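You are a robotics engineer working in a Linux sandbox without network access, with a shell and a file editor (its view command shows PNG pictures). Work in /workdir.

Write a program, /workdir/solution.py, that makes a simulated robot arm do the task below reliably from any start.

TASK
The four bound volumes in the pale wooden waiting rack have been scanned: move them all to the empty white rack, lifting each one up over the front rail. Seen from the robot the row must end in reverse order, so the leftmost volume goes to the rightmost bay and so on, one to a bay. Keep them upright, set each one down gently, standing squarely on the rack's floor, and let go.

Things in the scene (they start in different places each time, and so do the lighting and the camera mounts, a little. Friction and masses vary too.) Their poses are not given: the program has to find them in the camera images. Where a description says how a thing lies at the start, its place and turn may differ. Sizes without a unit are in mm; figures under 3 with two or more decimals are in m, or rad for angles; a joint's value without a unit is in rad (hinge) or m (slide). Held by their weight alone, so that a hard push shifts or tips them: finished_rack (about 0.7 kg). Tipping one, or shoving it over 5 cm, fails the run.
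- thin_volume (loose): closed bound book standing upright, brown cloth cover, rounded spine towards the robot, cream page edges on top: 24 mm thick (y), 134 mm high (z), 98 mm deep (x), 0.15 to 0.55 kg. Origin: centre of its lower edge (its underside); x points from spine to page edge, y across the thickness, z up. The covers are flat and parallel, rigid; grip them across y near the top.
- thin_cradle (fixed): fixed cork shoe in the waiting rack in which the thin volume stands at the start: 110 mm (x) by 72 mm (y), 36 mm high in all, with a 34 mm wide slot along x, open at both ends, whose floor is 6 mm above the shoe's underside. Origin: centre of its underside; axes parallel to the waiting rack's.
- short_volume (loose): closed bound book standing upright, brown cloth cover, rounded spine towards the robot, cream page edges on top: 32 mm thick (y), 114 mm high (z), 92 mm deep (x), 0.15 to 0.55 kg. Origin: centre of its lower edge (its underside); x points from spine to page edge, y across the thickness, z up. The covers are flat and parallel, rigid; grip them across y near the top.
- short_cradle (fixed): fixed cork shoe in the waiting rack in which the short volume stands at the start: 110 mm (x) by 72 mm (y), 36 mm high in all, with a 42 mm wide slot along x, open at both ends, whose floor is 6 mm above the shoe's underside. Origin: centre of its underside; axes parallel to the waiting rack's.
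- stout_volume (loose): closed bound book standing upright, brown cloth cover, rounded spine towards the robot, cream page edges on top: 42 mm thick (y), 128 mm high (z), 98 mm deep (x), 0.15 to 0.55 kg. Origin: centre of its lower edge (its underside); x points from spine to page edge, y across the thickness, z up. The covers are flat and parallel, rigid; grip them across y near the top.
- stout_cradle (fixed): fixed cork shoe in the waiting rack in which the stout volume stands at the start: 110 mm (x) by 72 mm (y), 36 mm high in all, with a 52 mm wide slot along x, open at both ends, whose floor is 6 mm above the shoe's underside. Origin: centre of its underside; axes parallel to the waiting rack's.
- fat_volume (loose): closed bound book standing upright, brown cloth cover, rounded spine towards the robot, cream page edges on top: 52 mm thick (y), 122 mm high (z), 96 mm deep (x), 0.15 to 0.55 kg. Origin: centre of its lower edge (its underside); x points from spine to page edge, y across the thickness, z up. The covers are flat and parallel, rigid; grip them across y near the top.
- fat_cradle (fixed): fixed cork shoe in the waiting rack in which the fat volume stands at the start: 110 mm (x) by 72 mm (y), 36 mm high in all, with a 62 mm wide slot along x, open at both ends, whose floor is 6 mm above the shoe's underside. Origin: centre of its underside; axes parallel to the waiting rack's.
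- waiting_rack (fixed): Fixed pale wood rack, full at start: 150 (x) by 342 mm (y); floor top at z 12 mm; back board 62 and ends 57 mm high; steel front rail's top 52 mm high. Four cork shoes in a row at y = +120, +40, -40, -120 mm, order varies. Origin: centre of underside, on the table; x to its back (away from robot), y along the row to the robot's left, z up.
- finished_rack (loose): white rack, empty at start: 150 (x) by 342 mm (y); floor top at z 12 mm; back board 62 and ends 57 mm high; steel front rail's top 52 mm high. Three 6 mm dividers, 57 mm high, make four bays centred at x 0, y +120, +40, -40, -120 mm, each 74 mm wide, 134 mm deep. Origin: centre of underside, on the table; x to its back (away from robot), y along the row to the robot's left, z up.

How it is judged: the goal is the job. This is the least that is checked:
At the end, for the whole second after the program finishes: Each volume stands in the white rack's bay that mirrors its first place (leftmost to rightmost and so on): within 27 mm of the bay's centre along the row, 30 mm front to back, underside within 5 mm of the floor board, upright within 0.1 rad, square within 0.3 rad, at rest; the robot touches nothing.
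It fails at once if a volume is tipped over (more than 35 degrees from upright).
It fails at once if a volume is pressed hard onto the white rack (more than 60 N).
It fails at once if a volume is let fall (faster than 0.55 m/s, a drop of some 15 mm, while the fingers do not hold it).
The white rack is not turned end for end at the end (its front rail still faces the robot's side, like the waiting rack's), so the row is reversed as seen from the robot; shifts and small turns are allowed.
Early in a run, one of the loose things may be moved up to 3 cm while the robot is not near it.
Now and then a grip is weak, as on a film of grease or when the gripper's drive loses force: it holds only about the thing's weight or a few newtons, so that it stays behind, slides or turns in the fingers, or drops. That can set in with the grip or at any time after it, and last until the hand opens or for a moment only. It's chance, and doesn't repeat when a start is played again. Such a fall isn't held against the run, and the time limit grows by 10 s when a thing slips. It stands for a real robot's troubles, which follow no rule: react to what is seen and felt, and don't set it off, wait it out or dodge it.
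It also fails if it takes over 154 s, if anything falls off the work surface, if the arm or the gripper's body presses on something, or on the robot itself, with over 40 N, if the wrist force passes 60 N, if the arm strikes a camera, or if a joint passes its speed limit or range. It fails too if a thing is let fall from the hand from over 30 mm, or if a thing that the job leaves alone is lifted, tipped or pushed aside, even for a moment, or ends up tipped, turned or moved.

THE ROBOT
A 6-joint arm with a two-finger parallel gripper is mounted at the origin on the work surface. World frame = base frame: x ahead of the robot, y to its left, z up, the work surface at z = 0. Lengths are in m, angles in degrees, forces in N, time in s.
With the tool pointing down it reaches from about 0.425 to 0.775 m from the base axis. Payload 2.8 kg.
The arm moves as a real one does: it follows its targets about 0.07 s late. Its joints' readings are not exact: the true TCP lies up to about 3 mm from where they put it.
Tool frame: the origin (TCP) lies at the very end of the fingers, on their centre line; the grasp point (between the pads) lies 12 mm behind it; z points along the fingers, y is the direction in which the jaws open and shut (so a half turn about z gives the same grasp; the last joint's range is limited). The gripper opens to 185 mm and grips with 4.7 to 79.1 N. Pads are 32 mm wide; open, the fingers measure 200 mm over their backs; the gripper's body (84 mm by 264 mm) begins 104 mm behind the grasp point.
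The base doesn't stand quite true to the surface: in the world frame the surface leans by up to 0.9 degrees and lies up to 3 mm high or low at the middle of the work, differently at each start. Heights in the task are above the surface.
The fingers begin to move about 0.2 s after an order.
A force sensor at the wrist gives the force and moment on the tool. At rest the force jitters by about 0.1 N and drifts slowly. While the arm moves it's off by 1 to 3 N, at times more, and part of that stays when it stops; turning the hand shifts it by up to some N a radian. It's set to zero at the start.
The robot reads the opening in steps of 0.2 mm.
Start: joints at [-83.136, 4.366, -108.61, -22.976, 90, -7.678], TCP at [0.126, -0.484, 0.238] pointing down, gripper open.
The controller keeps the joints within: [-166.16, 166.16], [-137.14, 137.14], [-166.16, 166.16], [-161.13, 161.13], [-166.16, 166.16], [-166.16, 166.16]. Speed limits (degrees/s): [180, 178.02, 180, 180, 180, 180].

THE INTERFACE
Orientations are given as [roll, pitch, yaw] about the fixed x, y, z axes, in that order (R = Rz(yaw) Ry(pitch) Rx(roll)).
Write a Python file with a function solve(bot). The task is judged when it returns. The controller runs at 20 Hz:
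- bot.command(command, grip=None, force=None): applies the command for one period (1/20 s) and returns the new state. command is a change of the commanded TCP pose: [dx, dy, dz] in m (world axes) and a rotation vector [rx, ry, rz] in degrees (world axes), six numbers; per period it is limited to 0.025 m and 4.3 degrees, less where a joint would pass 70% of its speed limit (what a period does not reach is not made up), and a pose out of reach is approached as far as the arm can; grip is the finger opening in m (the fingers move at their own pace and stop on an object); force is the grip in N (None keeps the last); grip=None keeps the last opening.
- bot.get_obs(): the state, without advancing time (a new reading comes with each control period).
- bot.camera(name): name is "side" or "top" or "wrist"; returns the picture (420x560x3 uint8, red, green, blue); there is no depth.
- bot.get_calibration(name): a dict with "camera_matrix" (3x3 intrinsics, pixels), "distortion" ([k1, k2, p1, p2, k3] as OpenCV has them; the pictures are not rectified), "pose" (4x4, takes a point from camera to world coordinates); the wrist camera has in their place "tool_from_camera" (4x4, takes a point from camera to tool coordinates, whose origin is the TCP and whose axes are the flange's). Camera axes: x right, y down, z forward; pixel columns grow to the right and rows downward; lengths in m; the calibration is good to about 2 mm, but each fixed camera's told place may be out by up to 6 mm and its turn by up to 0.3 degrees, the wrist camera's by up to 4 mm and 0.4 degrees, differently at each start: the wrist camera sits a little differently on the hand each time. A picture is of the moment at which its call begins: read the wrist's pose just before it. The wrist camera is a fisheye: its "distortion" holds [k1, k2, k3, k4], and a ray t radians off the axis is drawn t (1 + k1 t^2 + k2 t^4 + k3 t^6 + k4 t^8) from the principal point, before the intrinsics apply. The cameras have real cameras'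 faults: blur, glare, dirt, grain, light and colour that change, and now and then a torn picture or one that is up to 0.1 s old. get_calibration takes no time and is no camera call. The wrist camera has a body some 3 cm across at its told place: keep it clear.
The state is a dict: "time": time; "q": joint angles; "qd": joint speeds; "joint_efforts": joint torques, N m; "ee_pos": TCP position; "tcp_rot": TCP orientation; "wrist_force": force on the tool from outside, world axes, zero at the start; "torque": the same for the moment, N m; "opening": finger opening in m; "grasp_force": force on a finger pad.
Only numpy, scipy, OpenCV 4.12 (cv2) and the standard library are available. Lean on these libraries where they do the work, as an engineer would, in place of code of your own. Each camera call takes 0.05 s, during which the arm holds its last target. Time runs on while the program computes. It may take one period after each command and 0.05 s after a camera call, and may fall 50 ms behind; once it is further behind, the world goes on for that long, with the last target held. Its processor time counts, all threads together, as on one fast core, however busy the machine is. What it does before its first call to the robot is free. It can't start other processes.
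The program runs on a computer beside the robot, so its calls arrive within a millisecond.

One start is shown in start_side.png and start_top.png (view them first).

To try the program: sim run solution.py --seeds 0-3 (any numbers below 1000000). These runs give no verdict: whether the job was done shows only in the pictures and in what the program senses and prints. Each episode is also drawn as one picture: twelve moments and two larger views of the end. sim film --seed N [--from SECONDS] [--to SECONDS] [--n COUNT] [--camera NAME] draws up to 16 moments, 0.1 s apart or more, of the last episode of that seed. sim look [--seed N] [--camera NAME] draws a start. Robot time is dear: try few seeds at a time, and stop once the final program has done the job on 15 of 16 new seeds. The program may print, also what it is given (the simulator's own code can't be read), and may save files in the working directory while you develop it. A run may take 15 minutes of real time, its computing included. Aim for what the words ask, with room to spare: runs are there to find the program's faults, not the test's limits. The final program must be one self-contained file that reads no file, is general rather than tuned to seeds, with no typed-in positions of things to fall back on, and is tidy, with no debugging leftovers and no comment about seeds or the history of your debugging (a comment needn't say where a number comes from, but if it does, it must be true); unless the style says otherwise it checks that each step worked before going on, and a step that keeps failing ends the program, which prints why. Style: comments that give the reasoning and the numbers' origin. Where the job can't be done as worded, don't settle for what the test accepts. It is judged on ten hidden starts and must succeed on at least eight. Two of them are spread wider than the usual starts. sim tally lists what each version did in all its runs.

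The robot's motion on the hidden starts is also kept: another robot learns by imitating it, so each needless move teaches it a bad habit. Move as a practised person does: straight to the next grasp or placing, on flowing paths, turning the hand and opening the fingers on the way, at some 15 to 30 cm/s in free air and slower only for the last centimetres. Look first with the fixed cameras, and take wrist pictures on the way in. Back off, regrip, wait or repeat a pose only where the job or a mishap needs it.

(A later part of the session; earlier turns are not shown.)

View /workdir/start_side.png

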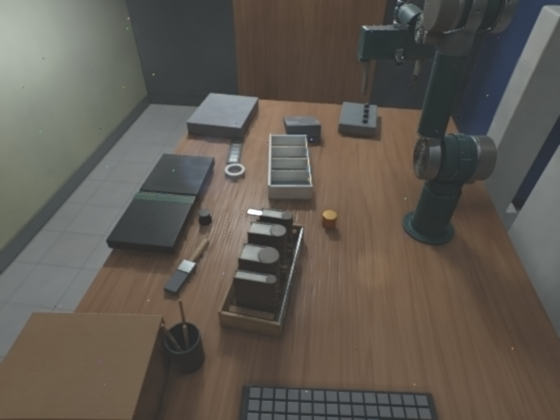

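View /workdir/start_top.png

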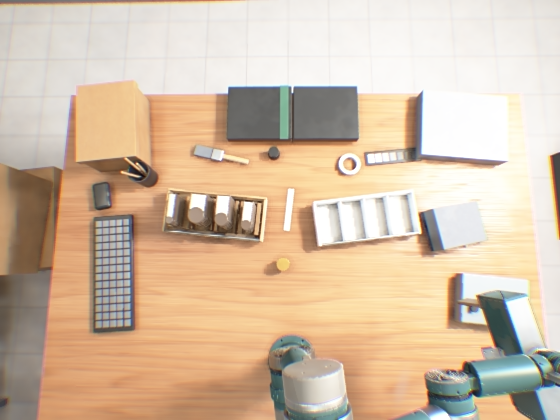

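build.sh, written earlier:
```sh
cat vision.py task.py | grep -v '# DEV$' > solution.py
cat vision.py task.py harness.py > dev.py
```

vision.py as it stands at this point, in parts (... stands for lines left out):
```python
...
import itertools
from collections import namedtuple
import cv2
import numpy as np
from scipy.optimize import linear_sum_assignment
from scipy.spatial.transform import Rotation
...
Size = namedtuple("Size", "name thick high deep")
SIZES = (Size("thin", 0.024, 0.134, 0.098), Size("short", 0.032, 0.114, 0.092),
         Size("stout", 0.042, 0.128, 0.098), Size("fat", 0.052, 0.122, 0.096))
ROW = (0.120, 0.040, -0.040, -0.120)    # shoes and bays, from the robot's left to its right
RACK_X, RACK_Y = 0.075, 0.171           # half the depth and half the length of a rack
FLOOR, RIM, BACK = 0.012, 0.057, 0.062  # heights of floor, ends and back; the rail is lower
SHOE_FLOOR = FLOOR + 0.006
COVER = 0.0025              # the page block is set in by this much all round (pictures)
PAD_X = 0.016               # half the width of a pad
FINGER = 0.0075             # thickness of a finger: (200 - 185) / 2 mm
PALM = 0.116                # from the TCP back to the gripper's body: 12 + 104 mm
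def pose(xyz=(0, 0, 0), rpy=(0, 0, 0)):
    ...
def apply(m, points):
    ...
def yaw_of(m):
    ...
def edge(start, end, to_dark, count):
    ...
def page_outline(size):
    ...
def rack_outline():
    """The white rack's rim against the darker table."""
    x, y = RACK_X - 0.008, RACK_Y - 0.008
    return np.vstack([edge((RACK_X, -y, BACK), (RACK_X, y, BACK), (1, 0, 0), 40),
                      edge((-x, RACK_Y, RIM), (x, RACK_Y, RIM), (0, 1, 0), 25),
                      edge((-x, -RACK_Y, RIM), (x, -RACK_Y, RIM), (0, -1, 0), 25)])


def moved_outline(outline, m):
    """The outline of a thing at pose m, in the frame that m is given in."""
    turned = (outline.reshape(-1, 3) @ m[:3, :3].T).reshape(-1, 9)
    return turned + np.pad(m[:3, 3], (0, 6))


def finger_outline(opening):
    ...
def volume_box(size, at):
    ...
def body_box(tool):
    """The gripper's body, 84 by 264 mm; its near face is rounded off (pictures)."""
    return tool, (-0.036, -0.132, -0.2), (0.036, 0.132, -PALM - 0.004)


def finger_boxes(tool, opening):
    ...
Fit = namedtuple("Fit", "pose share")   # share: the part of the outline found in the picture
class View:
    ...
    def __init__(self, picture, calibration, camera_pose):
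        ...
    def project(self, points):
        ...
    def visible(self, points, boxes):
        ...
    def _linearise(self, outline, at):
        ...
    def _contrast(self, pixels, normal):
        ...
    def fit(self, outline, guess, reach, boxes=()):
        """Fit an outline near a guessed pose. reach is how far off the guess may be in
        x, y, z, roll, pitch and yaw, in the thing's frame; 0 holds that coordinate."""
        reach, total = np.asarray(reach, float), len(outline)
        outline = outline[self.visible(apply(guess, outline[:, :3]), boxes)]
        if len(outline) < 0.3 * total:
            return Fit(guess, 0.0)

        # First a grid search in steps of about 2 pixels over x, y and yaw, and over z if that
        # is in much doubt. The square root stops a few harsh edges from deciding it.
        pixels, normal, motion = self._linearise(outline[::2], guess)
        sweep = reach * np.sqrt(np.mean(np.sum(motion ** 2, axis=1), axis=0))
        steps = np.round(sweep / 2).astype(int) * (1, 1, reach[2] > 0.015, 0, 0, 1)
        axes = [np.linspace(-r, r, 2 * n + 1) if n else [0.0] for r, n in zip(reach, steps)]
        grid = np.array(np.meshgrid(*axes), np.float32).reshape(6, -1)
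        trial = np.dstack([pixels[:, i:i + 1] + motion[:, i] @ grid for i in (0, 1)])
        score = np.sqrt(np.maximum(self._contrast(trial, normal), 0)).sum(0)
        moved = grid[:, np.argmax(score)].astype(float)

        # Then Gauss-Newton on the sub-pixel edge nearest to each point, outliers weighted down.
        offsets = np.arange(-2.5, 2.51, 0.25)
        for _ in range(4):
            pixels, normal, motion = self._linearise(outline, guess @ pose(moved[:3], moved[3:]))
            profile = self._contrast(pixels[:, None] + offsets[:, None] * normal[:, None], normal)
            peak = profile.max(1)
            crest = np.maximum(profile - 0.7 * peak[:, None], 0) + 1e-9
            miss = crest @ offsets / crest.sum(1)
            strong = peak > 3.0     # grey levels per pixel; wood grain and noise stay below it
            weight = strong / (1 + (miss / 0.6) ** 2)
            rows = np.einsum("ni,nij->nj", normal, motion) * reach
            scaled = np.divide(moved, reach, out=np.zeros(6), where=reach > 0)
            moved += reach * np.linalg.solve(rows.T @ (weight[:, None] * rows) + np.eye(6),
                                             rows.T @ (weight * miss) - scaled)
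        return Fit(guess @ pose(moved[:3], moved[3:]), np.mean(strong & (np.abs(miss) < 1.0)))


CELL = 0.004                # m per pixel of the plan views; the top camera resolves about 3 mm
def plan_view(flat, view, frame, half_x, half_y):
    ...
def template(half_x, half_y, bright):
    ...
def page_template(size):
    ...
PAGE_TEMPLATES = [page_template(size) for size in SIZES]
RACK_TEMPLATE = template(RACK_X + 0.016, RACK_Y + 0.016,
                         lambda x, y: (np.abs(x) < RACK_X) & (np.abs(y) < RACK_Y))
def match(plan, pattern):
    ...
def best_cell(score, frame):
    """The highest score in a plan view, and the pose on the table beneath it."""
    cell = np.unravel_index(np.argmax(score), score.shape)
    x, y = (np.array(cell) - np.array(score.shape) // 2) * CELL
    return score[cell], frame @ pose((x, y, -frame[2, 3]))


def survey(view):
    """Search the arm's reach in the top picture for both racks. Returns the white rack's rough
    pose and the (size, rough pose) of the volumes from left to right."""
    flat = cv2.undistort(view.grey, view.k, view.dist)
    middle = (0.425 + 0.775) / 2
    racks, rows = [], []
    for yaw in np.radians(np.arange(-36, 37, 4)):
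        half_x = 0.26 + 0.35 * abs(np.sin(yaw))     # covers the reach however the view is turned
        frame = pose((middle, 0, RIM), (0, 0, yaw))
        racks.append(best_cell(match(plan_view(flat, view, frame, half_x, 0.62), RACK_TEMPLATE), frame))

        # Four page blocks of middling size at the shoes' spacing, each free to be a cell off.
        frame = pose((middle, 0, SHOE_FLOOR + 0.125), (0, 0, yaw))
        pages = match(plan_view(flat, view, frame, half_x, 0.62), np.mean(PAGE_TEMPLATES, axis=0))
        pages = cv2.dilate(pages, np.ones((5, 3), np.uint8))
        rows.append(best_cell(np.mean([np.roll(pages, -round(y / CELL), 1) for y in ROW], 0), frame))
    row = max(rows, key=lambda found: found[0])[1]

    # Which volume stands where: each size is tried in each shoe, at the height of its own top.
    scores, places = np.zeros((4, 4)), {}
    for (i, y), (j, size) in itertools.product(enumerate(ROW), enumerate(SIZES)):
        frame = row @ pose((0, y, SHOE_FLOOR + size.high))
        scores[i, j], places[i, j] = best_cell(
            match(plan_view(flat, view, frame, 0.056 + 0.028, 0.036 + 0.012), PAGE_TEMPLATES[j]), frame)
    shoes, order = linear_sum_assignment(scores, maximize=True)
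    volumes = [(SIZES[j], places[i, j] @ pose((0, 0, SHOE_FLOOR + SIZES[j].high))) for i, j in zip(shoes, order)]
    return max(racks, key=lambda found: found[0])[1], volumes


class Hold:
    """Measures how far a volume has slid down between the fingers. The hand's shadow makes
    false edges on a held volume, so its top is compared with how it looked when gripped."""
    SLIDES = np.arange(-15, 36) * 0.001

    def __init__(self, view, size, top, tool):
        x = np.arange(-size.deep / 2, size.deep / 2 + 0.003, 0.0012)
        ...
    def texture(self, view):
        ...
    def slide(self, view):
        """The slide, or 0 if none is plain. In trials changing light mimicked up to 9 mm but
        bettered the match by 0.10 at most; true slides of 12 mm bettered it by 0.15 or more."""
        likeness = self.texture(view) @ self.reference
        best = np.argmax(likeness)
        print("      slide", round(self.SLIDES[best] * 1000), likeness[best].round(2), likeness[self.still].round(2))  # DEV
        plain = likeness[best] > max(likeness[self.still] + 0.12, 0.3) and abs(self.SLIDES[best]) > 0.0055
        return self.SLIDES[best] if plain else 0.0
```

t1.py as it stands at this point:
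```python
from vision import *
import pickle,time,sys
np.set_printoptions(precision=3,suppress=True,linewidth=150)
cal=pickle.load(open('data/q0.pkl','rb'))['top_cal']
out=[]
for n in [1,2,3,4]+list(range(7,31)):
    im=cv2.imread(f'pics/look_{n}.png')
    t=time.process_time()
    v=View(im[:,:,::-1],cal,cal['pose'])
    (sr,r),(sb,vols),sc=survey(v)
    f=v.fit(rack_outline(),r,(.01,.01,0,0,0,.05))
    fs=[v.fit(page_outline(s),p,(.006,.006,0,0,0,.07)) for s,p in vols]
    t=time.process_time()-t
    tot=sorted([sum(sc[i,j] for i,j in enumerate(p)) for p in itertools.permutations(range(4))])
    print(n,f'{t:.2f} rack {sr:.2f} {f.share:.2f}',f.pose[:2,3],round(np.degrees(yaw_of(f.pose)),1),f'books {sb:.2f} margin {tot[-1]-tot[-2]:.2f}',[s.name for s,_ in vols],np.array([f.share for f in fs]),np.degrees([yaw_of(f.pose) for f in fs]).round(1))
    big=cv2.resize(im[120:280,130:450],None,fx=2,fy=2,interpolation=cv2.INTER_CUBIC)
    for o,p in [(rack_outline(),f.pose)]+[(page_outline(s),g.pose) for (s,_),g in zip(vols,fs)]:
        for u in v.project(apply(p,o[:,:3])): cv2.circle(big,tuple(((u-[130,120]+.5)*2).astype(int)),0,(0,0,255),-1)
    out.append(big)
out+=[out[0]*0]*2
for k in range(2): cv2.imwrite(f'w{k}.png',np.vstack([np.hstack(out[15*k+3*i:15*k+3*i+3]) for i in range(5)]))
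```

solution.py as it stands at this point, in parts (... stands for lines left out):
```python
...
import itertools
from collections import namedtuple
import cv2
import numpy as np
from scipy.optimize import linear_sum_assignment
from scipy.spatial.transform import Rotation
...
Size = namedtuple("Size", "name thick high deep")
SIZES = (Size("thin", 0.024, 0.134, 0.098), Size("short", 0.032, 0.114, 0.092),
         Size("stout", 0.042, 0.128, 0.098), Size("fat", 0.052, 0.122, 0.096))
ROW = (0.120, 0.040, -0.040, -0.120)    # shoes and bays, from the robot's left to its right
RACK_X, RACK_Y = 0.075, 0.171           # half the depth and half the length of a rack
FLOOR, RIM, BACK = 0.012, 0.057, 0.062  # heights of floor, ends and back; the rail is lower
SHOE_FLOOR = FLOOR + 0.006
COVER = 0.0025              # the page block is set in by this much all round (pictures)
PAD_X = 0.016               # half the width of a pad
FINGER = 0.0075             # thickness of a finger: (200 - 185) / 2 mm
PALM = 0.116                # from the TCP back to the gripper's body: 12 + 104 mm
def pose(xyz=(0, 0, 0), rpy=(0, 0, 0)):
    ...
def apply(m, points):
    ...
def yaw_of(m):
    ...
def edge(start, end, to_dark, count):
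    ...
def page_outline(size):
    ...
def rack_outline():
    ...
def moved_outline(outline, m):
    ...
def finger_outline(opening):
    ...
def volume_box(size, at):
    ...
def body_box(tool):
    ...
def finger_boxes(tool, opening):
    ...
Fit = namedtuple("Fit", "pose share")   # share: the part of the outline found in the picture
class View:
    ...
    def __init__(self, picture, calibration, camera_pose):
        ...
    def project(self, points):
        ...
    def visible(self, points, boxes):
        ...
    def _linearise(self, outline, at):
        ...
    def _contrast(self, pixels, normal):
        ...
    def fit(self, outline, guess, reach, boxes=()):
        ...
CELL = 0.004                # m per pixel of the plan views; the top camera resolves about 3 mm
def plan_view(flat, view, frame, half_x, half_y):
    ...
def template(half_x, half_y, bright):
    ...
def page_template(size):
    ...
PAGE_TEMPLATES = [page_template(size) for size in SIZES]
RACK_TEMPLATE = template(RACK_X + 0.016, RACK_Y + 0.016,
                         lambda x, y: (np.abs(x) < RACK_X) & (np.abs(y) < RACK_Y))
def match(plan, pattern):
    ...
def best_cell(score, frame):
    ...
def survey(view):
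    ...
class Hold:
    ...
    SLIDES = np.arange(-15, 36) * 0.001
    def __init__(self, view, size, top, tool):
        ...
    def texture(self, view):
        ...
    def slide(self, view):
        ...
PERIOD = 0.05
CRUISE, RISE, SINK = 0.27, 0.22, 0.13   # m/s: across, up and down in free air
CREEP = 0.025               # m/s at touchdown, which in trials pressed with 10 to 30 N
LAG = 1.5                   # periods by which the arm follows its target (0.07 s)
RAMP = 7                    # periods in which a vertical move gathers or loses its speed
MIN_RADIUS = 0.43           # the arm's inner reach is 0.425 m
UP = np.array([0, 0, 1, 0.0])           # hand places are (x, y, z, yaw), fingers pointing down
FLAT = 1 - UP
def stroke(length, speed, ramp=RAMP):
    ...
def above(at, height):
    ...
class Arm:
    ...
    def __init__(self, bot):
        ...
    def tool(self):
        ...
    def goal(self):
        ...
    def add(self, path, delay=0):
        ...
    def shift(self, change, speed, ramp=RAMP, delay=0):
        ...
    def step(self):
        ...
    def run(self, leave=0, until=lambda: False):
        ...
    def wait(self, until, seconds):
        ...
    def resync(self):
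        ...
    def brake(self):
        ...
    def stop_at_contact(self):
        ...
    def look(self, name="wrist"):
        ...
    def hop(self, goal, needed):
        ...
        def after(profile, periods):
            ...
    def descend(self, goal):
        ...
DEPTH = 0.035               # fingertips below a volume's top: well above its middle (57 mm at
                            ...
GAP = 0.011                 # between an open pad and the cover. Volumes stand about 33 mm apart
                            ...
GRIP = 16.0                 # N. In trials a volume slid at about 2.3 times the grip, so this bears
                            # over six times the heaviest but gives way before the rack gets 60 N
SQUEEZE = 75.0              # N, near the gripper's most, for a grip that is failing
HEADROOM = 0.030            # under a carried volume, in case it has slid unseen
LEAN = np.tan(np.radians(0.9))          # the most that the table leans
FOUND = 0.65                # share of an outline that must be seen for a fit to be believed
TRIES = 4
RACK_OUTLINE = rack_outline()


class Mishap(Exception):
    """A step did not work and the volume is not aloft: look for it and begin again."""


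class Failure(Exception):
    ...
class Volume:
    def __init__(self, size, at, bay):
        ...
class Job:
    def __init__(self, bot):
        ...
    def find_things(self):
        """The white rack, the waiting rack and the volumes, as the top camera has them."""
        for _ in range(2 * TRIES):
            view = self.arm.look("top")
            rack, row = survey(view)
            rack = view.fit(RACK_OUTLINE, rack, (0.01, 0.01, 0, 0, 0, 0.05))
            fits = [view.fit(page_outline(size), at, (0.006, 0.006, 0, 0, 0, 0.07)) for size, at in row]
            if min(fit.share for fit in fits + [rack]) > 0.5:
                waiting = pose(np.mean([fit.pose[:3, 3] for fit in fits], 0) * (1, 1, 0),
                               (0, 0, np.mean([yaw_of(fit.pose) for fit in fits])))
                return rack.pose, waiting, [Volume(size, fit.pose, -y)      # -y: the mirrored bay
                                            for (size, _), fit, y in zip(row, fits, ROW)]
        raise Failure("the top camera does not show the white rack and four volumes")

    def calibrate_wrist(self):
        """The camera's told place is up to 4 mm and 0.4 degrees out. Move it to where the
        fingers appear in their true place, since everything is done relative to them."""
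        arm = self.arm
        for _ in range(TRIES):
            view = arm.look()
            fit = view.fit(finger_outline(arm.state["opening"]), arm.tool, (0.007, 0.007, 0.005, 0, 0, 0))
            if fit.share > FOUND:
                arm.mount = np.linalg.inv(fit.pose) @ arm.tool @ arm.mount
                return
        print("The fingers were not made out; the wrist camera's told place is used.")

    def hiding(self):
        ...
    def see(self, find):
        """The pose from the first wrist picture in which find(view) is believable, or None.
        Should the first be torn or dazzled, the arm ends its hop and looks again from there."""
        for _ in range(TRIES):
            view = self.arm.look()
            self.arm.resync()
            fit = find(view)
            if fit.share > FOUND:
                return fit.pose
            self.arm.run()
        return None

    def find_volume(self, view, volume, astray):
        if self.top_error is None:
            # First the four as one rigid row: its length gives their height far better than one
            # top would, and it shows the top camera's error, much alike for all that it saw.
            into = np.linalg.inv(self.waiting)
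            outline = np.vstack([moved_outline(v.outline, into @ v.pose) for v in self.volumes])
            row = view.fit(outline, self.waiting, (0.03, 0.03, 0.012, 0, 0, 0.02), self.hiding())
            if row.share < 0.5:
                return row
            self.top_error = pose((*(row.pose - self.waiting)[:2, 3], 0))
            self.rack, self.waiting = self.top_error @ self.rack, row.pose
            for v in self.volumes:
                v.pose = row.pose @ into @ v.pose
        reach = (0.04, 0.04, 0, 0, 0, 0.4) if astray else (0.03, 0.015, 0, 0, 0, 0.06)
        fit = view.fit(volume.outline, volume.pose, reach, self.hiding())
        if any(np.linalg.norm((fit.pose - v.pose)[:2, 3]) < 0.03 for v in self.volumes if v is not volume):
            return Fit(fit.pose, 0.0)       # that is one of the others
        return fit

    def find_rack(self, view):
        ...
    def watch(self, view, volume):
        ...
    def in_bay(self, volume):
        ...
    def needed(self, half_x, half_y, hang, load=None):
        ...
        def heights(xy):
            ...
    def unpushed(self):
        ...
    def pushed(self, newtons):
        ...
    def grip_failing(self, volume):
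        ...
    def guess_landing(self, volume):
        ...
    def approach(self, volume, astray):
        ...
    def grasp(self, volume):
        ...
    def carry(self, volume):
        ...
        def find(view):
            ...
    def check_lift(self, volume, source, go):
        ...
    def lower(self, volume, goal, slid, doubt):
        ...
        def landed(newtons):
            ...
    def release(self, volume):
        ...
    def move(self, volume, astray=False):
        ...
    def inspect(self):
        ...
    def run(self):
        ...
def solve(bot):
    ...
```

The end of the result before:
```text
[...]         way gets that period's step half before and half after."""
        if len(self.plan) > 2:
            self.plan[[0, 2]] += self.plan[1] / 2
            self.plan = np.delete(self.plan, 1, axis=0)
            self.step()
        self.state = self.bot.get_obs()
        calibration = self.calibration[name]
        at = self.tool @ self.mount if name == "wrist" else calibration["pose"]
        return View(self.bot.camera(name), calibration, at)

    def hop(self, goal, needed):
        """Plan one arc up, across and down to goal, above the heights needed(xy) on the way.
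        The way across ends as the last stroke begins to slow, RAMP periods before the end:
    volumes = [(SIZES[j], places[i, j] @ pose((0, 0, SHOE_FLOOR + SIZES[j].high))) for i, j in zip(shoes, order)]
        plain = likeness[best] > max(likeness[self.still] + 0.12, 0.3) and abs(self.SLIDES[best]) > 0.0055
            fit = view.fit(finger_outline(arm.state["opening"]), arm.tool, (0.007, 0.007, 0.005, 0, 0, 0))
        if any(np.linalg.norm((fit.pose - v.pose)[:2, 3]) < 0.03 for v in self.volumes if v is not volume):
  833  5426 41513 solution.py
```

```bash
cd /workdir; python3 - <<'E'
def rep(a,b):
    global s
    assert s.count(a)==1,a
    s=s.replace(a,b)
s=open('vision.py').read()
rep('''    """The gripper's body, 84 by 264 mm; its near face is rounded off (pictures)."""
    return tool, (-0.036, -0.132, -0.2), (0.036, 0.132, -PALM - 0.004)''','''    """The gripper's body, 84 by 264 mm, less the 4 mm that View.visible adds: a held volume's
    spine shows only just clear of it."""
    return tool, (-0.038, -0.128, -0.2), (0.038, 0.128, -PALM - 0.004)''')
rep('''over x, y and yaw, and over z if that
        # is in much doubt. The square root stops a few harsh edges from deciding it.''','''over x, y and yaw. The square root
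        # stops a few harsh edges from deciding it.''')
rep("(1, 1, reach[2] > 0.015, 0, 0, 1)","(1, 1, 0, 0, 0, 1)")
rep('''    middle = (0.425 + 0.775) / 2
''','''    # A rack off to one side can stand nearer in x than the reach of 0.425 to 0.775 m, so the
    # plan views run from x = 0.2 to 0.9 m, and further when turned.
    middle, half_y = 0.55, 0.62
''')
rep("half_x = 0.26 + 0.35 * abs(np.sin(yaw))     # covers the reach however the view is turned","half_x = 0.35 + 0.2 * abs(np.sin(yaw))")
rep('''        racks.append(best_cell(match(plan_view(flat, view, frame, half_x, 0.62), RACK_TEMPLATE), frame))''','''        plan = plan_view(flat, view, frame, half_x, half_y)
        racks.append(best_cell(match(plan, RACK_TEMPLATE), frame))''')
rep("half_x, 0.62), np.mean","half_x, half_y), np.mean")
rep('''        scores[i, j], places[i, j] = best_cell(
            match(plan_view(flat, view, frame, 0.056 + 0.028, 0.036 + 0.012), PAGE_TEMPLATES[j]), frame)
''','''        plan = plan_view(flat, view, frame, 0.084, 0.048)   # 28 mm of play along the slot, 12 across
        scores[i, j], beneath = best_cell(match(plan, PAGE_TEMPLATES[j]), frame)
        places[i, j] = beneath @ pose((0, 0, frame[2, 3]))
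''')
rep("places[i, j] @ pose((0, 0, SHOE_FLOOR + SIZES[j].high))) for","places[i, j]) for")
rep('''        plain = likeness[best] > max(likeness[self.still] + 0.12, 0.3) and abs(self.SLIDES[best]) > 0.0055
        return self.SLIDES[best] if plain else 0.0''','''        plain = likeness[best] > max(likeness[self.still] + 0.12, 0.3)
        return self.SLIDES[best] if plain and abs(best - self.still) > 5 else 0.0''')
rep("SLIDES = np.arange(-15, 36) * 0.001","SLIDES = np.arange(-15, 36) * 0.001     # in steps of 1 mm, as far as the fingertips")
open('vision.py','w').write(s)
s=open('task.py').read()
rep("if min(fit.share for fit in fits + [rack]) > 0.5:","if rack.share > 0.4 and np.mean([fit.share for fit in fits]) > FOUND:   # glare may hide parts")
rep('''            fit = view.fit(finger_outline(arm.state["opening"]), arm.tool, (0.007, 0.007, 0.005, 0, 0, 0))''','''            fit = view.fit(finger_outline(arm.state["opening"]), arm.tool,
                           (0.007, 0.007, 0.005, 0, 0, 0))''')
rep('''        if any(np.linalg.norm((fit.pose - v.pose)[:2, 3]) < 0.03 for v in self.volumes if v is not volume):
            return Fit(fit.pose, 0.0)       # that is one of the others''','''        others = [v for v in self.volumes if v is not volume]
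        if any(np.linalg.norm((fit.pose - v.pose)[:2, 3]) < 0.03 for v in others):
            return Fit(fit.pose, 0.0)''')
rep('''        Should the first be torn or dazzled, the arm ends its hop and looks again from there."""
        for _ in range(TRIES):''','''        Should the first be torn or dazzled, the arm ends its hop and looks again from there.
        Dirt on the lens stays put, so in the end half of the outline will do."""
        for needed in [FOUND] * (TRIES - 1) + [0.5]:''')
rep('''            self.log("see", desc(fit))  # DEV
            if fit.share > FOUND:
                return fit.pose''','''            self.log("see", desc(fit))  # DEV
            if fit.share > needed:
                return fit.pose''')
open('task.py','w').write(s)
E
sh build.sh
cat > t6.py <<'E'
import solution as S,pickle,glob,cv2,numpy as np,time
cal0=pickle.load(open('data/q0.pkl','rb'))['top_cal']
items=[(f'look{n}',cv2.imread(f'pics/look_{n}.png')[:,:,::-1],cal0) for n in range(7,31)]
for n in sorted(glob.glob('data/r217[67]*.pkl')):
    L=pickle.load(open(n,'rb')); items.append((n[-11:-4],L['shots'][0][2],L['cal']['top']))
bc=S.best_cell
for name,im,cal in items:
    res=[];out=name
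    for gain in (1,1.4,.4):
        rec=[]
        def spy(score,frame):
            r=bc(score,frame)
            if score.shape[0]>100:
                c=np.unravel_index(score.argmax(),score.shape); s=score.copy(); s[max(c[0]-20,0):c[0]+20,max(c[1]-45,0):c[1]+45]=0
                rec.append((frame[2,3],r,bc(s,frame)))
            return r
        S.best_cell=spy; t=time.process_time()
        v=S.View((im*float(gain)).clip(0,255).astype(np.uint8),cal,cal['pose']); r,vols=S.survey(v); t=time.process_time()-t
        res.append((r,[s.name for s,_ in vols]))
        for z in (S.RIM,S.SHOE_FLOOR+.125):
            c=[x for h,a,b in rec if abs(h-z)<1e-6 for x in (a,b)]; best=max(c,key=lambda x:x[0])
            out+=' %.2f/%.2f'%(best[0],max(x[0] for x in c if np.linalg.norm((x[1]-best[1])[:2,3])>.19))
        out+=' s%.2f'%v.fit(S.RACK_OUTLINE,r,(.01,.01,0,0,0,.05)).share+(' |' if np.linalg.norm((r-res[0][0])[:2,3])<.01 and res[-1][1]==res[0][1] else ' DIFF|')
    print(out,'%.2f'%t)
E
OMP_NUM_THREADS=1 python3 t6.py
```

```text
look7 0.85/0.45 0.86/0.68 s1.00 | 0.89/0.45 0.83/0.59 s1.00 | 0.85/0.45 0.86/0.68 s1.00 | 0.50
look8 0.78/0.54 0.85/0.66 s0.72 | 0.58/0.56 0.77/0.50 s0.72 | 0.78/0.54 0.85/0.66 s0.72 | 0.27
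look9 0.83/0.55 0.84/0.73 s1.00 | 0.88/0.55 0.78/0.56 s1.00 | 0.83/0.55 0.84/0.73 s1.00 | 0.26
look10 0.70/0.59 0.85/0.58 s0.99 | 0.78/0.59 0.78/0.51 s0.72 | 0.70/0.59 0.85/0.58 s0.99 | 0.27
look11 0.79/0.47 0.85/0.63 s1.00 | 0.84/0.48 0.81/0.60 s1.00 | 0.79/0.47 0.85/0.63 s1.00 | 0.28
look12 0.75/0.49 0.77/0.60 s1.00 | 0.58/0.52 0.61/0.48 s0.91 | 0.75/0.49 0.77/0.60 s1.00 | 0.28
look13 0.88/0.55 0.82/0.60 s1.00 | 0.91/0.57 0.72/0.53 s1.00 | 0.88/0.55 0.82/0.60 s1.00 | 0.32
look14 0.73/0.68 0.76/0.52 s0.99 | 0.50/0.48 0.47/0.47 s0.28 DIFF| 0.74/0.68 0.76/0.52 s0.72 | 0.32
look15 0.86/0.54 0.83/0.60 s0.72 | 0.91/0.54 0.74/0.47 s0.72 | 0.86/0.54 0.83/0.60 s0.72 | 0.32
look16 0.63/0.56 0.86/0.76 s1.00 | 0.66/0.56 0.84/0.69 s1.00 | 0.63/0.56 0.86/0.76 s1.00 | 0.32
look17 0.70/0.58 0.86/0.63 s0.72 | 0.75/0.58 0.82/0.55 s0.72 | 0.70/0.58 0.86/0.63 s0.72 | 0.32
look18 0.71/0.59 0.85/0.62 s1.00 | 0.71/0.59 0.79/0.54 s0.87 | 0.71/0.59 0.85/0.62 s1.00 | 0.31
look19 0.84/0.48 0.82/0.64 s1.00 | 0.90/0.48 0.73/0.55 s1.00 | 0.84/0.48 0.82/0.64 s1.00 | 0.36
look20 0.87/0.44 0.81/0.61 s0.71 | 0.90/0.44 0.72/0.53 s0.59 | 0.87/0.44 0.81/0.61 s0.71 | 0.28
look21 0.89/0.57 0.84/0.49 s1.00 | 0.73/0.57 0.75/0.48 s0.99 | 0.89/0.57 0.84/0.49 s1.00 | 0.27
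look22 0.76/0.53 0.84/0.66 s1.00 | 0.79/0.52 0.78/0.66 s1.00 | 0.76/0.53 0.84/0.66 s1.00 | 0.31
look23 0.89/0.50 0.86/0.56 s0.98 | 0.92/0.50 0.80/0.50 s0.78 | 0.89/0.50 0.86/0.56 s0.98 | 0.31
look24 0.75/0.61 0.79/0.60 s1.00 | 0.81/0.65 0.70/0.54 s0.83 | 0.75/0.61 0.79/0.60 s1.00 | 0.29
look25 0.61/0.61 0.87/0.60 s0.39 | 0.66/0.61 0.84/0.54 s0.72 DIFF| 0.61/0.61 0.87/0.60 s0.72 DIFF| 0.28
look26 0.65/0.53 0.84/0.65 s1.00 | 0.66/0.53 0.79/0.59 s1.00 | 0.65/0.53 0.84/0.65 s1.00 | 0.30
look27 0.64/0.57 0.86/0.76 s1.00 | 0.68/0.57 0.84/0.69 s0.72 | 0.64/0.57 0.86/0.76 s1.00 | 0.32
look28 0.63/0.63 0.86/0.68 s1.00 | 0.66/0.63 0.80/0.62 s1.00 | 0.63/0.63 0.86/0.68 s1.00 | 0.26
look29 0.83/0.59 0.84/0.64 s1.00 | 0.90/0.59 0.77/0.55 s1.00 | 0.83/0.59 0.84/0.64 s1.00 | 0.28
look30 0.71/0.63 0.83/0.56 s1.00 | 0.76/0.63 0.75/0.54 s0.99 | 0.71/0.63 0.83/0.56 s1.00 | 0.30
2176804 0.72/0.63 0.85/0.58 s1.00 | 0.79/0.63 0.78/0.51 s0.99 | 0.72/0.63 0.85/0.58 s1.00 | 0.27
2176878 0.74/0.49 0.76/0.60 s1.00 | 0.58/0.51 0.60/0.48 s0.90 | 0.74/0.49 0.77/0.60 s1.00 | 0.27
2176881 0.85/0.53 0.83/0.72 s1.00 | 0.90/0.53 0.78/0.56 s1.00 | 0.85/0.53 0.83/0.72 s1.00 | 0.27
2176940 0.76/0.46 0.85/0.63 s1.00 | 0.81/0.48 0.81/0.60 s1.00 | 0.76/0.46 0.85/0.63 s1.00 | 0.29
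2177807 0.72/0.68 0.76/0.52 s0.90 | 0.49/0.48 0.47/0.46 s0.28 DIFF| 0.73/0.68 0.76/0.52 s0.83 | 0.28
2177813 0.64/0.56 0.85/0.76 s1.00 | 0.67/0.55 0.84/0.69 s1.00 | 0.64/0.55 0.85/0.76 s1.00 | 0.27
2177844 0.89/0.53 0.83/0.60 s1.00 | 0.93/0.53 0.74/0.47 s0.88 | 0.89/0.53 0.83/0.60 s1.00 | 0.27
2177933 0.87/0.56 0.82/0.61 s1.00 | 0.91/0.58 0.72/0.53 s1.00 | 0.87/0.56 0.82/0.61 s1.00 | 0.24
```

```bash
cd /workdir; python3 - <<'E'
def rep(a,b):
    global s
    assert s.count(a)==1,a
    s=s.replace(a,b)
s=open('vision.py').read()
a=s.index("def survey"); b=s.index("class Hold")
s=s[:a]+'''def candidates(view, flat, height, rate, count):
    """The best few distinct (score, pose) for a rack, by rate(plan view at this height)."""
    found = []
    for yaw in np.radians(np.arange(-36, 37, 4)):
        # A rack off to one side can stand nearer in x than the reach of 0.425 to 0.775 m, so
        # the plan views run from x = 0.2 to 0.9 m, and further when turned.
        frame = pose((0.55, 0, height), (0, 0, yaw))
        score = rate(plan_view(flat, view, frame, 0.35 + 0.2 * abs(np.sin(yaw)), 0.62))
        for _ in range(3):
            found.append(best_cell(score, frame))
            cv2.circle(score, cv2.minMaxLoc(score)[3], round(0.1 / CELL), 0, cv2.FILLED)
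    distinct = []
    for score, at in sorted(found, key=lambda item: -item[0]):
        if all(np.linalg.norm((at - other)[:2, 3]) > 0.05 for _, other in distinct):
            distinct.append((score, at))
    return distinct[:count]


def rate_row(plan):
    """Four page blocks of middling size at the shoes' spacing, each free to be a cell or two off."""
    pages = cv2.dilate(match(plan, np.mean(PAGE_TEMPLATES, axis=0)), np.ones((5, 3), np.uint8))
    return np.mean([np.roll(pages, -round(y / CELL), 1) for y in ROW], 0)


def name_volumes(view, flat, row):
    """Which volume stands where: each size is tried in each shoe, at the height of its own top.
    Returns the best order's score and its (size, rough pose) from left to right."""
    scores, places = np.zeros((4, 4)), {}
    for (i, y), (j, size) in itertools.product(enumerate(ROW), enumerate(SIZES)):
        frame = row @ pose((0, y, SHOE_FLOOR + size.high))
        plan = plan_view(flat, view, frame, 0.084, 0.048)   # 28 mm of play along the slot, 12 across
        scores[i, j], beneath = best_cell(match(plan, PAGE_TEMPLATES[j]), frame)
        places[i, j] = beneath @ pose((0, 0, frame[2, 3]))
    shoes, order = linear_sum_assignment(scores, maximize=True)
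    return scores[shoes, order].sum(), [(SIZES[j], places[i, j]) for i, j in zip(shoes, order)]


def survey(view):
    """Search the top picture. Returns the white rack's Fit and the volumes' (size, Fit) from
    left to right. Pale clutter can correlate as well as a rack in shade does, so several
    candidates are kept and the closer fit decides."""
    flat = cv2.undistort(view.grey, view.k, view.dist)
    racks = [(score, view.fit(RACK_OUTLINE, at, (0.012, 0.012, 0.012, 0, 0, 0.07)))
             for score, at in candidates(view, flat, RIM, lambda plan: match(plan, RACK_TEMPLATE), 8)]
    print("   racks", sorted([round(float(s + f.share), 2) for s, f in racks])[::-1][:3])  # DEV
    rack = max(racks, key=lambda item: item[0] + item[1].share)[1]
    rack = view.fit(RACK_OUTLINE, pose(rack.pose[:3, 3] * (1, 1, 0), (0, 0, yaw_of(rack.pose))),
                    (0.006, 0.006, 0, 0, 0, 0.02))
    rows = [name_volumes(view, flat, at)
            for _, at in candidates(view, flat, SHOE_FLOOR + 0.125, rate_row, 4)]
    print("   rows", sorted([round(float(s / 4), 2) for s, f in rows])[::-1][:3])  # DEV
    row = max(rows, key=lambda item: item[0])[1]
    return rack, [(size, view.fit(page_outline(size), at, (0.006, 0.006, 0, 0, 0, 0.07)))
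                  for size, at in row]


'''+s[b:]
rep('''def moved_outline''','''RACK_OUTLINE = rack_outline()


def moved_outline''')
open('vision.py','w').write(s)
s=open('task.py').read()
rep("RACK_OUTLINE = rack_outline()\n","")
rep('''            view = self.arm.look("top")
            rack, row = survey(view)
            rack = view.fit(RACK_OUTLINE, rack, (0.01, 0.01, 0, 0, 0, 0.05))
            fits = [view.fit(page_outline(size), at, (0.006, 0.006, 0, 0, 0, 0.07)) for size, at in row]
''','''            rack, row = survey(self.arm.look("top"))
            fits = [fit for _, fit in row]
''')
rep("for (size, _), fit, y in zip(row, fits, ROW)]","for (size, fit), y in zip(row, ROW)]")
open('task.py','w').write(s)
E
sh build.sh; for s in $(seq 28 51); do sim look --seed $s --camera top; done | tail -1
cat > t6.py <<'E'
import vision as S,pickle,glob,cv2,numpy as np,time,io,contextlib
cal0=pickle.load(open('data/q0.pkl','rb'))['top_cal']
items=[(f'look{n}',cv2.imread(f'pics/look_{n}.png')[:,:,::-1],cal0) for n in range(7,55)]
for n in sorted(glob.glob('data/r217[67]*.pkl')):
    L=pickle.load(open(n,'rb')); items.append((n[-11:-4],L['shots'][0][2],L['cal']['top']))
I=[]
for name,im,cal in items:
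    res=[];out=name
    for gain in (1,1.3):
        t=time.process_time(); b=io.StringIO()
        v=S.View((im*float(gain)).clip(0,255).astype(np.uint8),cal,cal['pose'])
        with contextlib.redirect_stdout(b): r,vols=S.survey(v)
        t=time.process_time()-t; res.append((r.pose,[s.name for s,_ in vols]))
        out+=' '.join(b.getvalue().split()).replace('racks','').replace('rows','')+' s%.2f %.2f'%(r.share,np.mean([f.share for _,f in vols]))+(' |' if np.linalg.norm((r.pose-res[0][0])[:2,3])<.01 and res[-1][1]==res[0][1] else ' DIFF|')
        if gain==1 and name.startswith('look') and int(name[4:])>=25:
            big=np.ascontiguousarray(im[120:280,110:470,::-1])
            for o,p in [(S.RACK_OUTLINE,r.pose)]+[(S.page_outline(s),g.pose) for s,g in vols]:
                for u in v.project(S.apply(p,o[:,:3])): cv2.circle(big,tuple((u-[110,120]+.5).astype(int)),0,(0,0,255),-1)
            I.append(big)
    print(out,'%.2f'%t)
cv2.imwrite('m.png',np.vstack([np.hstack(I[i:i+5]) for i in range(0,30,5)]))
E
OMP_NUM_THREADS=1 python3 t6.py
```

View /workdir/m.png

```text
picture: /workdir/pics/look_54.png
look7 [1.85, 0.97, 0.92]  [0.94, 0.71, 0.64] s1.00 1.00 | [1.87, 0.99, 0.94]  [0.92, 0.69, 0.66] s1.00 0.98 | 0.60
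look8 [1.78, 1.12, 1.1]  [0.93, 0.69, 0.68] s0.47 0.97 | [1.62, 1.12, 0.93]  [0.88, 0.66, 0.62] s0.72 0.95 | 0.57
look9 [1.83, 1.15, 1.11]  [0.92, 0.69, 0.68] s0.97 1.00 | [1.87, 1.18, 1.14]  [0.88, 0.68, 0.65] s0.79 1.00 | 0.55
look10 [1.7, 1.07, 1.07]  [0.92, 0.75, 0.65] s0.92 1.00 | [1.76, 1.08, 1.08]  [0.85, 0.71, 0.62] s0.72 0.99 | 0.57
look11 [1.79, 1.01, 0.71]  [0.93, 0.65, 0.63] s1.00 1.00 | [1.82, 1.08, 1.07]  [0.9, 0.61, 0.61] s1.00 0.98 | 0.61
look12 [1.75, 0.96, 0.94]  [0.82, 0.67, 0.64] s1.00 0.80 | [1.65, 1.1, 0.94]  [0.67, 0.58, 0.54] s0.99 0.65 | 0.53
look13 [1.88, 1.18, 1.03]  [0.9, 0.66, 0.6] s1.00 1.00 | [1.92, 1.11, 1.03]  [0.83, 0.61, 0.57] s1.00 1.00 | 0.54
look14 [1.73, 0.89, 0.83]  [0.85, 0.66, 0.63] s0.90 0.94 | [1.01, 0.93, 0.85]  [0.63, 0.49, 0.46] s0.50 0.80 | 0.53
look15 [1.86, 1.09, 1.01]  [0.87, 0.68, 0.58] s0.72 0.98 | [1.91, 1.01, 0.93]  [0.77, 0.64, 0.51] s0.72 0.75 | 0.60
look16 [1.63, 1.23, 1.09]  [0.92, 0.77, 0.71] s1.00 0.98 | [1.65, 1.13, 0.92]  [0.91, 0.77, 0.67] s1.00 0.99 | 0.61
look17 [1.7, 1.16, 1.08]  [0.91, 0.69, 0.6] s0.72 1.00 | [1.74, 1.18, 1.1]  [0.86, 0.68, 0.57] s0.71 0.93 | 0.54
look18 [1.71, 1.03, 0.99]  [0.91, 0.77, 0.64] s1.00 1.00 | [1.6, 1.03, 1.0]  [0.85, 0.72, 0.61] s0.88 1.00 | 0.58
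look19 [1.84, 1.19, 0.96]  [0.87, 0.71, 0.64] s1.00 1.00 | [1.89, 1.01, 0.83]  [0.78, 0.67, 0.61] s1.00 0.96 | 0.60
look20 [1.87, 1.26, 1.07]  [0.89, 0.67, 0.65] s0.72 0.95 | [1.9, 1.18, 1.09]  [0.81, 0.68, 0.57] s0.72 0.86 | 0.59
look21 [1.89, 1.08, 0.99]  [0.92, 0.72, 0.64] s1.00 1.00 | [1.78, 1.15, 0.82]  [0.84, 0.66, 0.59] s0.99 0.97 | 0.58
look22 [1.76, 1.15, 1.1]  [0.91, 0.75, 0.65] s1.00 1.00 | [1.77, 1.17, 1.16]  [0.86, 0.73, 0.65] s1.00 1.00 | 0.52
look23 [1.89, 1.12, 1.06]  [0.93, 0.66, 0.56] s0.96 1.00 | [1.92, 1.14, 0.98]  [0.88, 0.63, 0.53] s0.72 0.98 | 0.51
look24 [1.75, 1.06, 0.99]  [0.86, 0.66, 0.66] s1.00 0.99 | [1.79, 1.22, 1.06]  [0.76, 0.63, 0.59] s0.99 0.95 | 0.53
look25 [1.61, 1.13, 0.99]  [0.95, 0.72, 0.71] s0.72 1.00 | [1.66, 1.02, 1.01]  [0.91, 0.69, 0.69] s0.72 0.95 | 0.53
look26 [1.65, 0.9, 0.87]  [0.91, 0.77, 0.73] s1.00 1.00 | [1.66, 0.99, 0.92]  [0.86, 0.72, 0.7] s1.00 1.00 | 0.46
look27 [1.64, 0.99, 0.96]  [0.93, 0.71, 0.64] s0.92 0.98 | [1.67, 1.0, 0.97]  [0.92, 0.68, 0.64] s0.72 0.98 | 0.44
look28 [1.63, 1.15, 1.0]  [0.9, 0.76, 0.75] s1.00 0.93 | [1.66, 1.2, 1.03]  [0.85, 0.72, 0.71] s1.00 0.86 | 0.46
look29 [1.83, 1.21, 0.8]  [0.91, 0.73, 0.71] s1.00 0.99 | [1.88, 1.27, 0.97]  [0.86, 0.69, 0.59] s1.00 0.97 | 0.52
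look30 [1.71, 1.13, 1.08]  [0.9, 0.63, 0.54] s1.00 1.00 | [1.75, 1.12, 1.09]  [0.81, 0.62, 0.6] s1.00 1.00 | 0.52
look31 [1.59, 1.04, 0.97]  [0.9, 0.68, 0.67] s1.00 0.99 | [1.63, 0.99, 0.98]  [0.9, 0.66, 0.64] s1.00 0.99 | 0.52
look32 [1.79, 1.07, 0.94]  [0.92, 0.67, 0.65] s0.72 0.99 | [1.78, 1.13, 1.09]  [0.88, 0.64, 0.62] s0.70 0.99 | 0.54
look33 [1.58, 1.08, 1.0]  [0.92, 0.75, 0.68] s0.72 1.00 | [1.61, 1.11, 1.0]  [0.89, 0.74, 0.7] s0.57 1.00 | 0.51
look34 [1.89, 1.2, 1.06]  [0.89, 0.72, 0.66] s1.00 0.99 | [1.93, 1.17, 1.13]  [0.87, 0.71, 0.65] s0.92 0.98 | 0.60
look35 [1.6, 1.03, 0.95]  [0.94, 0.72, 0.69] s0.72 1.00 | [1.63, 1.12, 1.03]  [0.94, 0.69, 0.66] s0.72 1.00 | 0.58
look36 [1.72, 1.13, 1.01]  [0.94, 0.66, 0.65] s0.69 1.00 | [1.75, 1.09, 0.96]  [0.91, 0.65, 0.63] s0.44 1.00 | 0.61
look37 [1.63, 1.09, 1.07]  [0.91, 0.8, 0.72] s1.00 0.99 | [1.66, 1.1, 1.08]  [0.9, 0.79, 0.71] s1.00 0.99 | 0.63
look38 [1.83, 1.1, 1.0]  [0.96, 0.76, 0.62] s0.72 0.99 | [1.86, 1.1, 1.06]  [0.95, 0.75, 0.69] s0.72 0.99 | 0.60
look39 [1.72, 0.9, 0.85]  [0.92, 0.73, 0.67] s1.00 1.00 | [1.76, 0.94, 0.86]  [0.85, 0.69, 0.64] s1.00 0.97 | 0.56
look40 [1.78, 1.13, 1.02]  [0.86, 0.71, 0.66] s0.72 0.95 | [1.7, 1.12, 1.06]  [0.73, 0.66, 0.61] s0.72 0.64 | 0.57
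look41 [1.6, 0.96, 0.92]  [0.89, 0.77, 0.67] s1.00 0.99 | [1.64, 0.96, 0.95]  [0.84, 0.73, 0.62] s0.77 0.93 | 0.56
look42 [1.76, 1.07, 0.83]  [0.87, 0.68, 0.68] s1.00 0.99 | [1.79, 1.07, 0.75]  [0.79, 0.65, 0.61] s1.00 0.90 | 0.57
look43 [1.74, 0.89, 0.75]  [0.92, 0.77, 0.68] s1.00 1.00 | [1.8, 0.82, 0.64]  [0.88, 0.72, 0.65] s1.00 0.99 | 0.59
look44 [1.77, 1.18, 1.1]  [0.91, 0.65, 0.64] s0.72 1.00 | [1.85, 1.23, 0.9]  [0.84, 0.58, 0.57] s0.44 1.00 | 0.59
look45 [1.67, 1.08, 0.99]  [0.89, 0.71, 0.67] s1.00 0.99 | [1.72, 1.11, 1.0]  [0.86, 0.69, 0.67] s1.00 0.94 | 0.56
look46 [1.83, 1.12, 1.03]  [0.9, 0.65, 0.64] s0.72 1.00 | [1.88, 1.13, 1.12]  [0.85, 0.55, 0.52] s0.72 0.98 | 0.54
look47 [1.76, 1.06, 0.96]  [0.87, 0.72, 0.69] s0.72 1.00 | [1.82, 1.08, 0.99]  [0.77, 0.69, 0.61] s0.73 0.89 | 0.58
look48 [1.73, 1.27, 1.24]  [0.87, 0.77, 0.71] s0.72 0.94 | [1.58, 1.34, 1.15]  [0.75, 0.69, 0.65] s0.72 0.69 | 0.59
look49 [1.82, 1.18, 1.05]  [0.93, 0.71, 0.66] s1.00 0.99 | [1.85, 1.41, 1.05]  [0.9, 0.73, 0.69] s0.99 0.99 | 0.56
look50 [1.37, 1.18, 1.09]  [0.9, 0.65, 0.62] s0.44 0.99 | [1.38, 1.16, 1.09]  [0.85, 0.63, 0.62] s0.72 0.91 DIFF| 0.57
look51 [1.78, 1.01, 0.92]  [0.91, 0.79, 0.7] s0.72 0.99 | [1.84, 1.09, 1.02]  [0.84, 0.76, 0.67] s0.72 0.90 | 0.56
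look52 [1.72, 1.05, 0.96]  [0.87, 0.71, 0.63] s0.72 1.00 | [1.77, 1.08, 1.0]  [0.8, 0.65, 0.58] s0.72 0.91 | 0.56
look53 [1.65, 0.95, 0.76]  [0.94, 0.7, 0.69] s0.72 1.00 | [1.72, 1.09, 0.8]  [0.91, 0.67, 0.64] s0.72 0.99 | 0.59
look54 [1.71, 1.01, 0.96]  [0.93, 0.73, 0.71] s1.00 0.99 | [1.76, 1.02, 1.0]  [0.92, 0.7, 0.69] s1.00 0.99 | 0.54
2176804 [1.72, 1.21, 0.99]  [0.92, 0.75, 0.65] s1.00 1.00 | [1.78, 1.19, 0.85]  [0.85, 0.71, 0.62] s0.99 0.99 | 0.55
2176878 [1.74, 0.98, 0.94]  [0.82, 0.67, 0.65] s1.00 0.83 | [1.64, 1.09, 0.99]  [0.67, 0.58, 0.54] s0.98 0.68 | 0.41
2176881 [1.85, 1.21, 1.06]  [0.91, 0.69, 0.68] s1.00 1.00 | [1.88, 1.18, 1.07]  [0.87, 0.67, 0.65] s1.00 1.00 | 0.54
2176940 [1.76, 1.06, 0.73]  [0.92, 0.66, 0.65] s1.00 0.99 | [1.79, 1.11, 0.76]  [0.89, 0.65, 0.63] s1.00 0.99 | 0.62
2177807 [1.72, 0.87, 0.84]  [0.86, 0.67, 0.63] s0.87 0.94 | [1.0, 0.89, 0.75]  [0.64, 0.49, 0.46] s0.50 0.80 | 0.61
2177813 [1.64, 1.16, 1.12]  [0.92, 0.77, 0.71] s1.00 0.98 | [1.66, 1.17, 1.13]  [0.92, 0.77, 0.67] s1.00 0.98 | 0.58
2177844 [1.89, 1.06, 0.95]  [0.88, 0.7, 0.58] s1.00 0.99 | [1.93, 1.0, 0.95]  [0.77, 0.65, 0.59] s0.97 0.76 | 0.59
2177933 [1.87, 1.18, 1.04]  [0.9, 0.66, 0.59] s1.00 1.00 | [1.91, 1.13, 1.03]  [0.83, 0.62, 0.57] s1.00 1.00 | 0.58
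```

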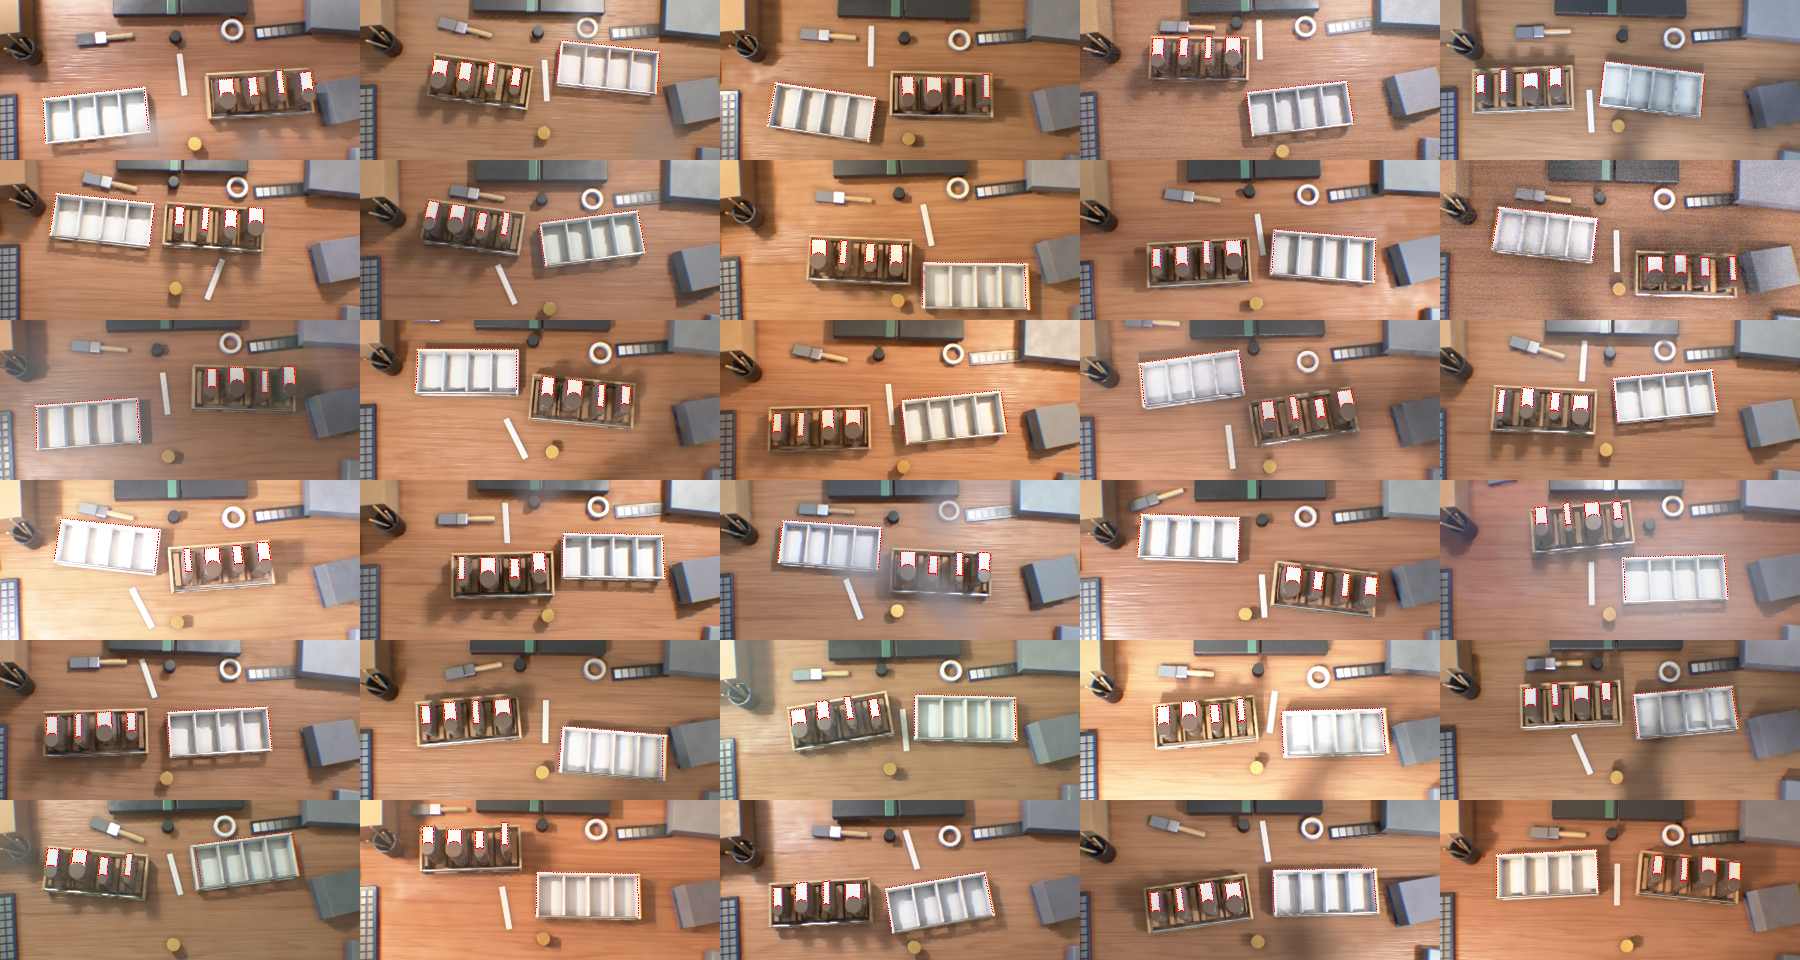

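```bash
cd /workdir; python3 - <<'E'
def rep(a,b):
    global s
    assert s.count(a)==1,a
    s=s.replace(a,b)
s=open('vision.py').read()
rep("(0.012, 0.012, 0.012, 0, 0, 0.07)","(0.02, 0.02, 0.012, 0, 0, 0.1)")
rep('''    rack = view.fit(RACK_OUTLINE, pose(rack.pose[:3, 3] * (1, 1, 0), (0, 0, yaw_of(rack.pose))),
                    (0.006, 0.006, 0, 0, 0, 0.02))
''','''    # From 1.2 m away its height is only guessed: slide it along the line of sight onto z = 0.
    sight = rack.pose[:3, 3] + (0, 0, RIM) - view.pose[:3, 3]
    rack = Fit(pose(-sight * rack.pose[2, 3] / sight[2]) @ rack.pose, rack.share)
''')
open('vision.py','w').write(s)
E
sh build.sh; OMP_NUM_THREADS=1 python3 t6.py | awk '{print $1,$2,$3,$8,$NF}' | sort -k2 | head -5;  OMP_NUM_THREADS=1 python3 t6.py | grep -e DIFF -e look50; grep -c DEV solution.py; sim run solution.py --seeds 100-107
```

```text
look48 [1.56, 1.27, s0.73 0.62
look33 [1.58, 1.08, s1.00 0.51
look31 [1.59, 1.08, s1.00 0.49
look35 [1.6, 1.03, s1.00 0.59
look41 [1.6, 1.06, s1.00 0.57
look48 [1.56, 1.27, 1.24]  [0.87, 0.77, 0.71] s0.73 0.94 | [1.58, 1.34, 1.15]  [0.75, 0.69, 0.65] s0.73 0.69 DIFF| 0.63
look50 [1.63, 1.18, 1.09]  [0.9, 0.65, 0.62] s1.00 0.99 | [1.39, 1.16, 1.11]  [0.85, 0.63, 0.62] s0.74 0.91 DIFF| 0.55
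0
seed 100: ran (32.26 s, 0.11 s of it while the program computed)
  peaks (forces smoothed over 0.04 s; joint_speed as a share of its limit): {'wrist_N': 14.54, 'joint_speed': 0.36}
  printed:
    The four volumes stand in the white rack in reverse order.
seed 101: ran (33.72 s, 0.07 s of it while the program computed)
  peaks (forces smoothed over 0.04 s; joint_speed as a share of its limit): {'wrist_N': 16.86, 'joint_speed': 0.32}
  printed:
    The four volumes stand in the white rack in reverse order.
seed 102: ran (35.73 s, 0.08 s of it while the program computed)
  peaks (forces smoothed over 0.04 s; joint_speed as a share of its limit): {'wrist_N': 18.44, 'joint_speed': 0.42}
  printed:
    The four volumes stand in the white rack in reverse order.
seed 103: ran (30.52 s, 0.07 s of it while the program computed)
  peaks (forces smoothed over 0.04 s; joint_speed as a share of its limit): {'wrist_N': 26.02, 'joint_speed': 0.37}
  printed:
    The four volumes stand in the white rack in reverse order.
seed 104: ran (36.55 s, 0.05 s of it while the program computed)
  peaks (forces smoothed over 0.04 s; joint_speed as a share of its limit): {'wrist_N': 16.49, 'joint_speed': 0.31}
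  printed:
    The four volumes stand in the white rack in reverse order.
seed 105: ran (32.33 s, 0.08 s of it while the program computed)
  peaks (forces smoothed over 0.04 s; joint_speed as a share of its limit): {'wrist_N': 12.24, 'joint_speed': 0.29}
  printed:
    The four volumes stand in the white rack in reverse order.
seed 106: ran (31.16 s, 0.11 s of it while the program computed)
  peaks (forces smoothed over 0.04 s; joint_speed as a share of its limit): {'wrist_N': 14.86, 'joint_speed': 0.33}
  printed:
    fat volume: set down in its bay, but unclear in the last picture.
    The four volumes stand in the white rack in reverse order.
seed 107: ran (34.25 s, 0.05 s of it while the program computed)
  peaks (forces smoothed over 0.04 s; joint_speed as a share of its limit): {'wrist_N': 22.01, 'joint_speed': 0.35}
  printed:
    The four volumes stand in the white rack in reverse order.
seed 100 drawn, picture: /workdir/pics/film_32_100.png
seed 101 drawn, picture: /workdir/pics/film_32_101.png
seed 102 drawn, picture: /workdir/pics/film_32_102.png
seed 103 drawn, picture: /workdir/pics/film_32_103.png
seed 104 drawn, picture: /workdir/pics/film_32_104.png
seed 105 drawn, picture: /workdir/pics/film_32_105.png
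seed 106 drawn, picture: /workdir/pics/film_32_106.png
seed 107 drawn, picture: /workdir/pics/film_32_107.png
8 run
```

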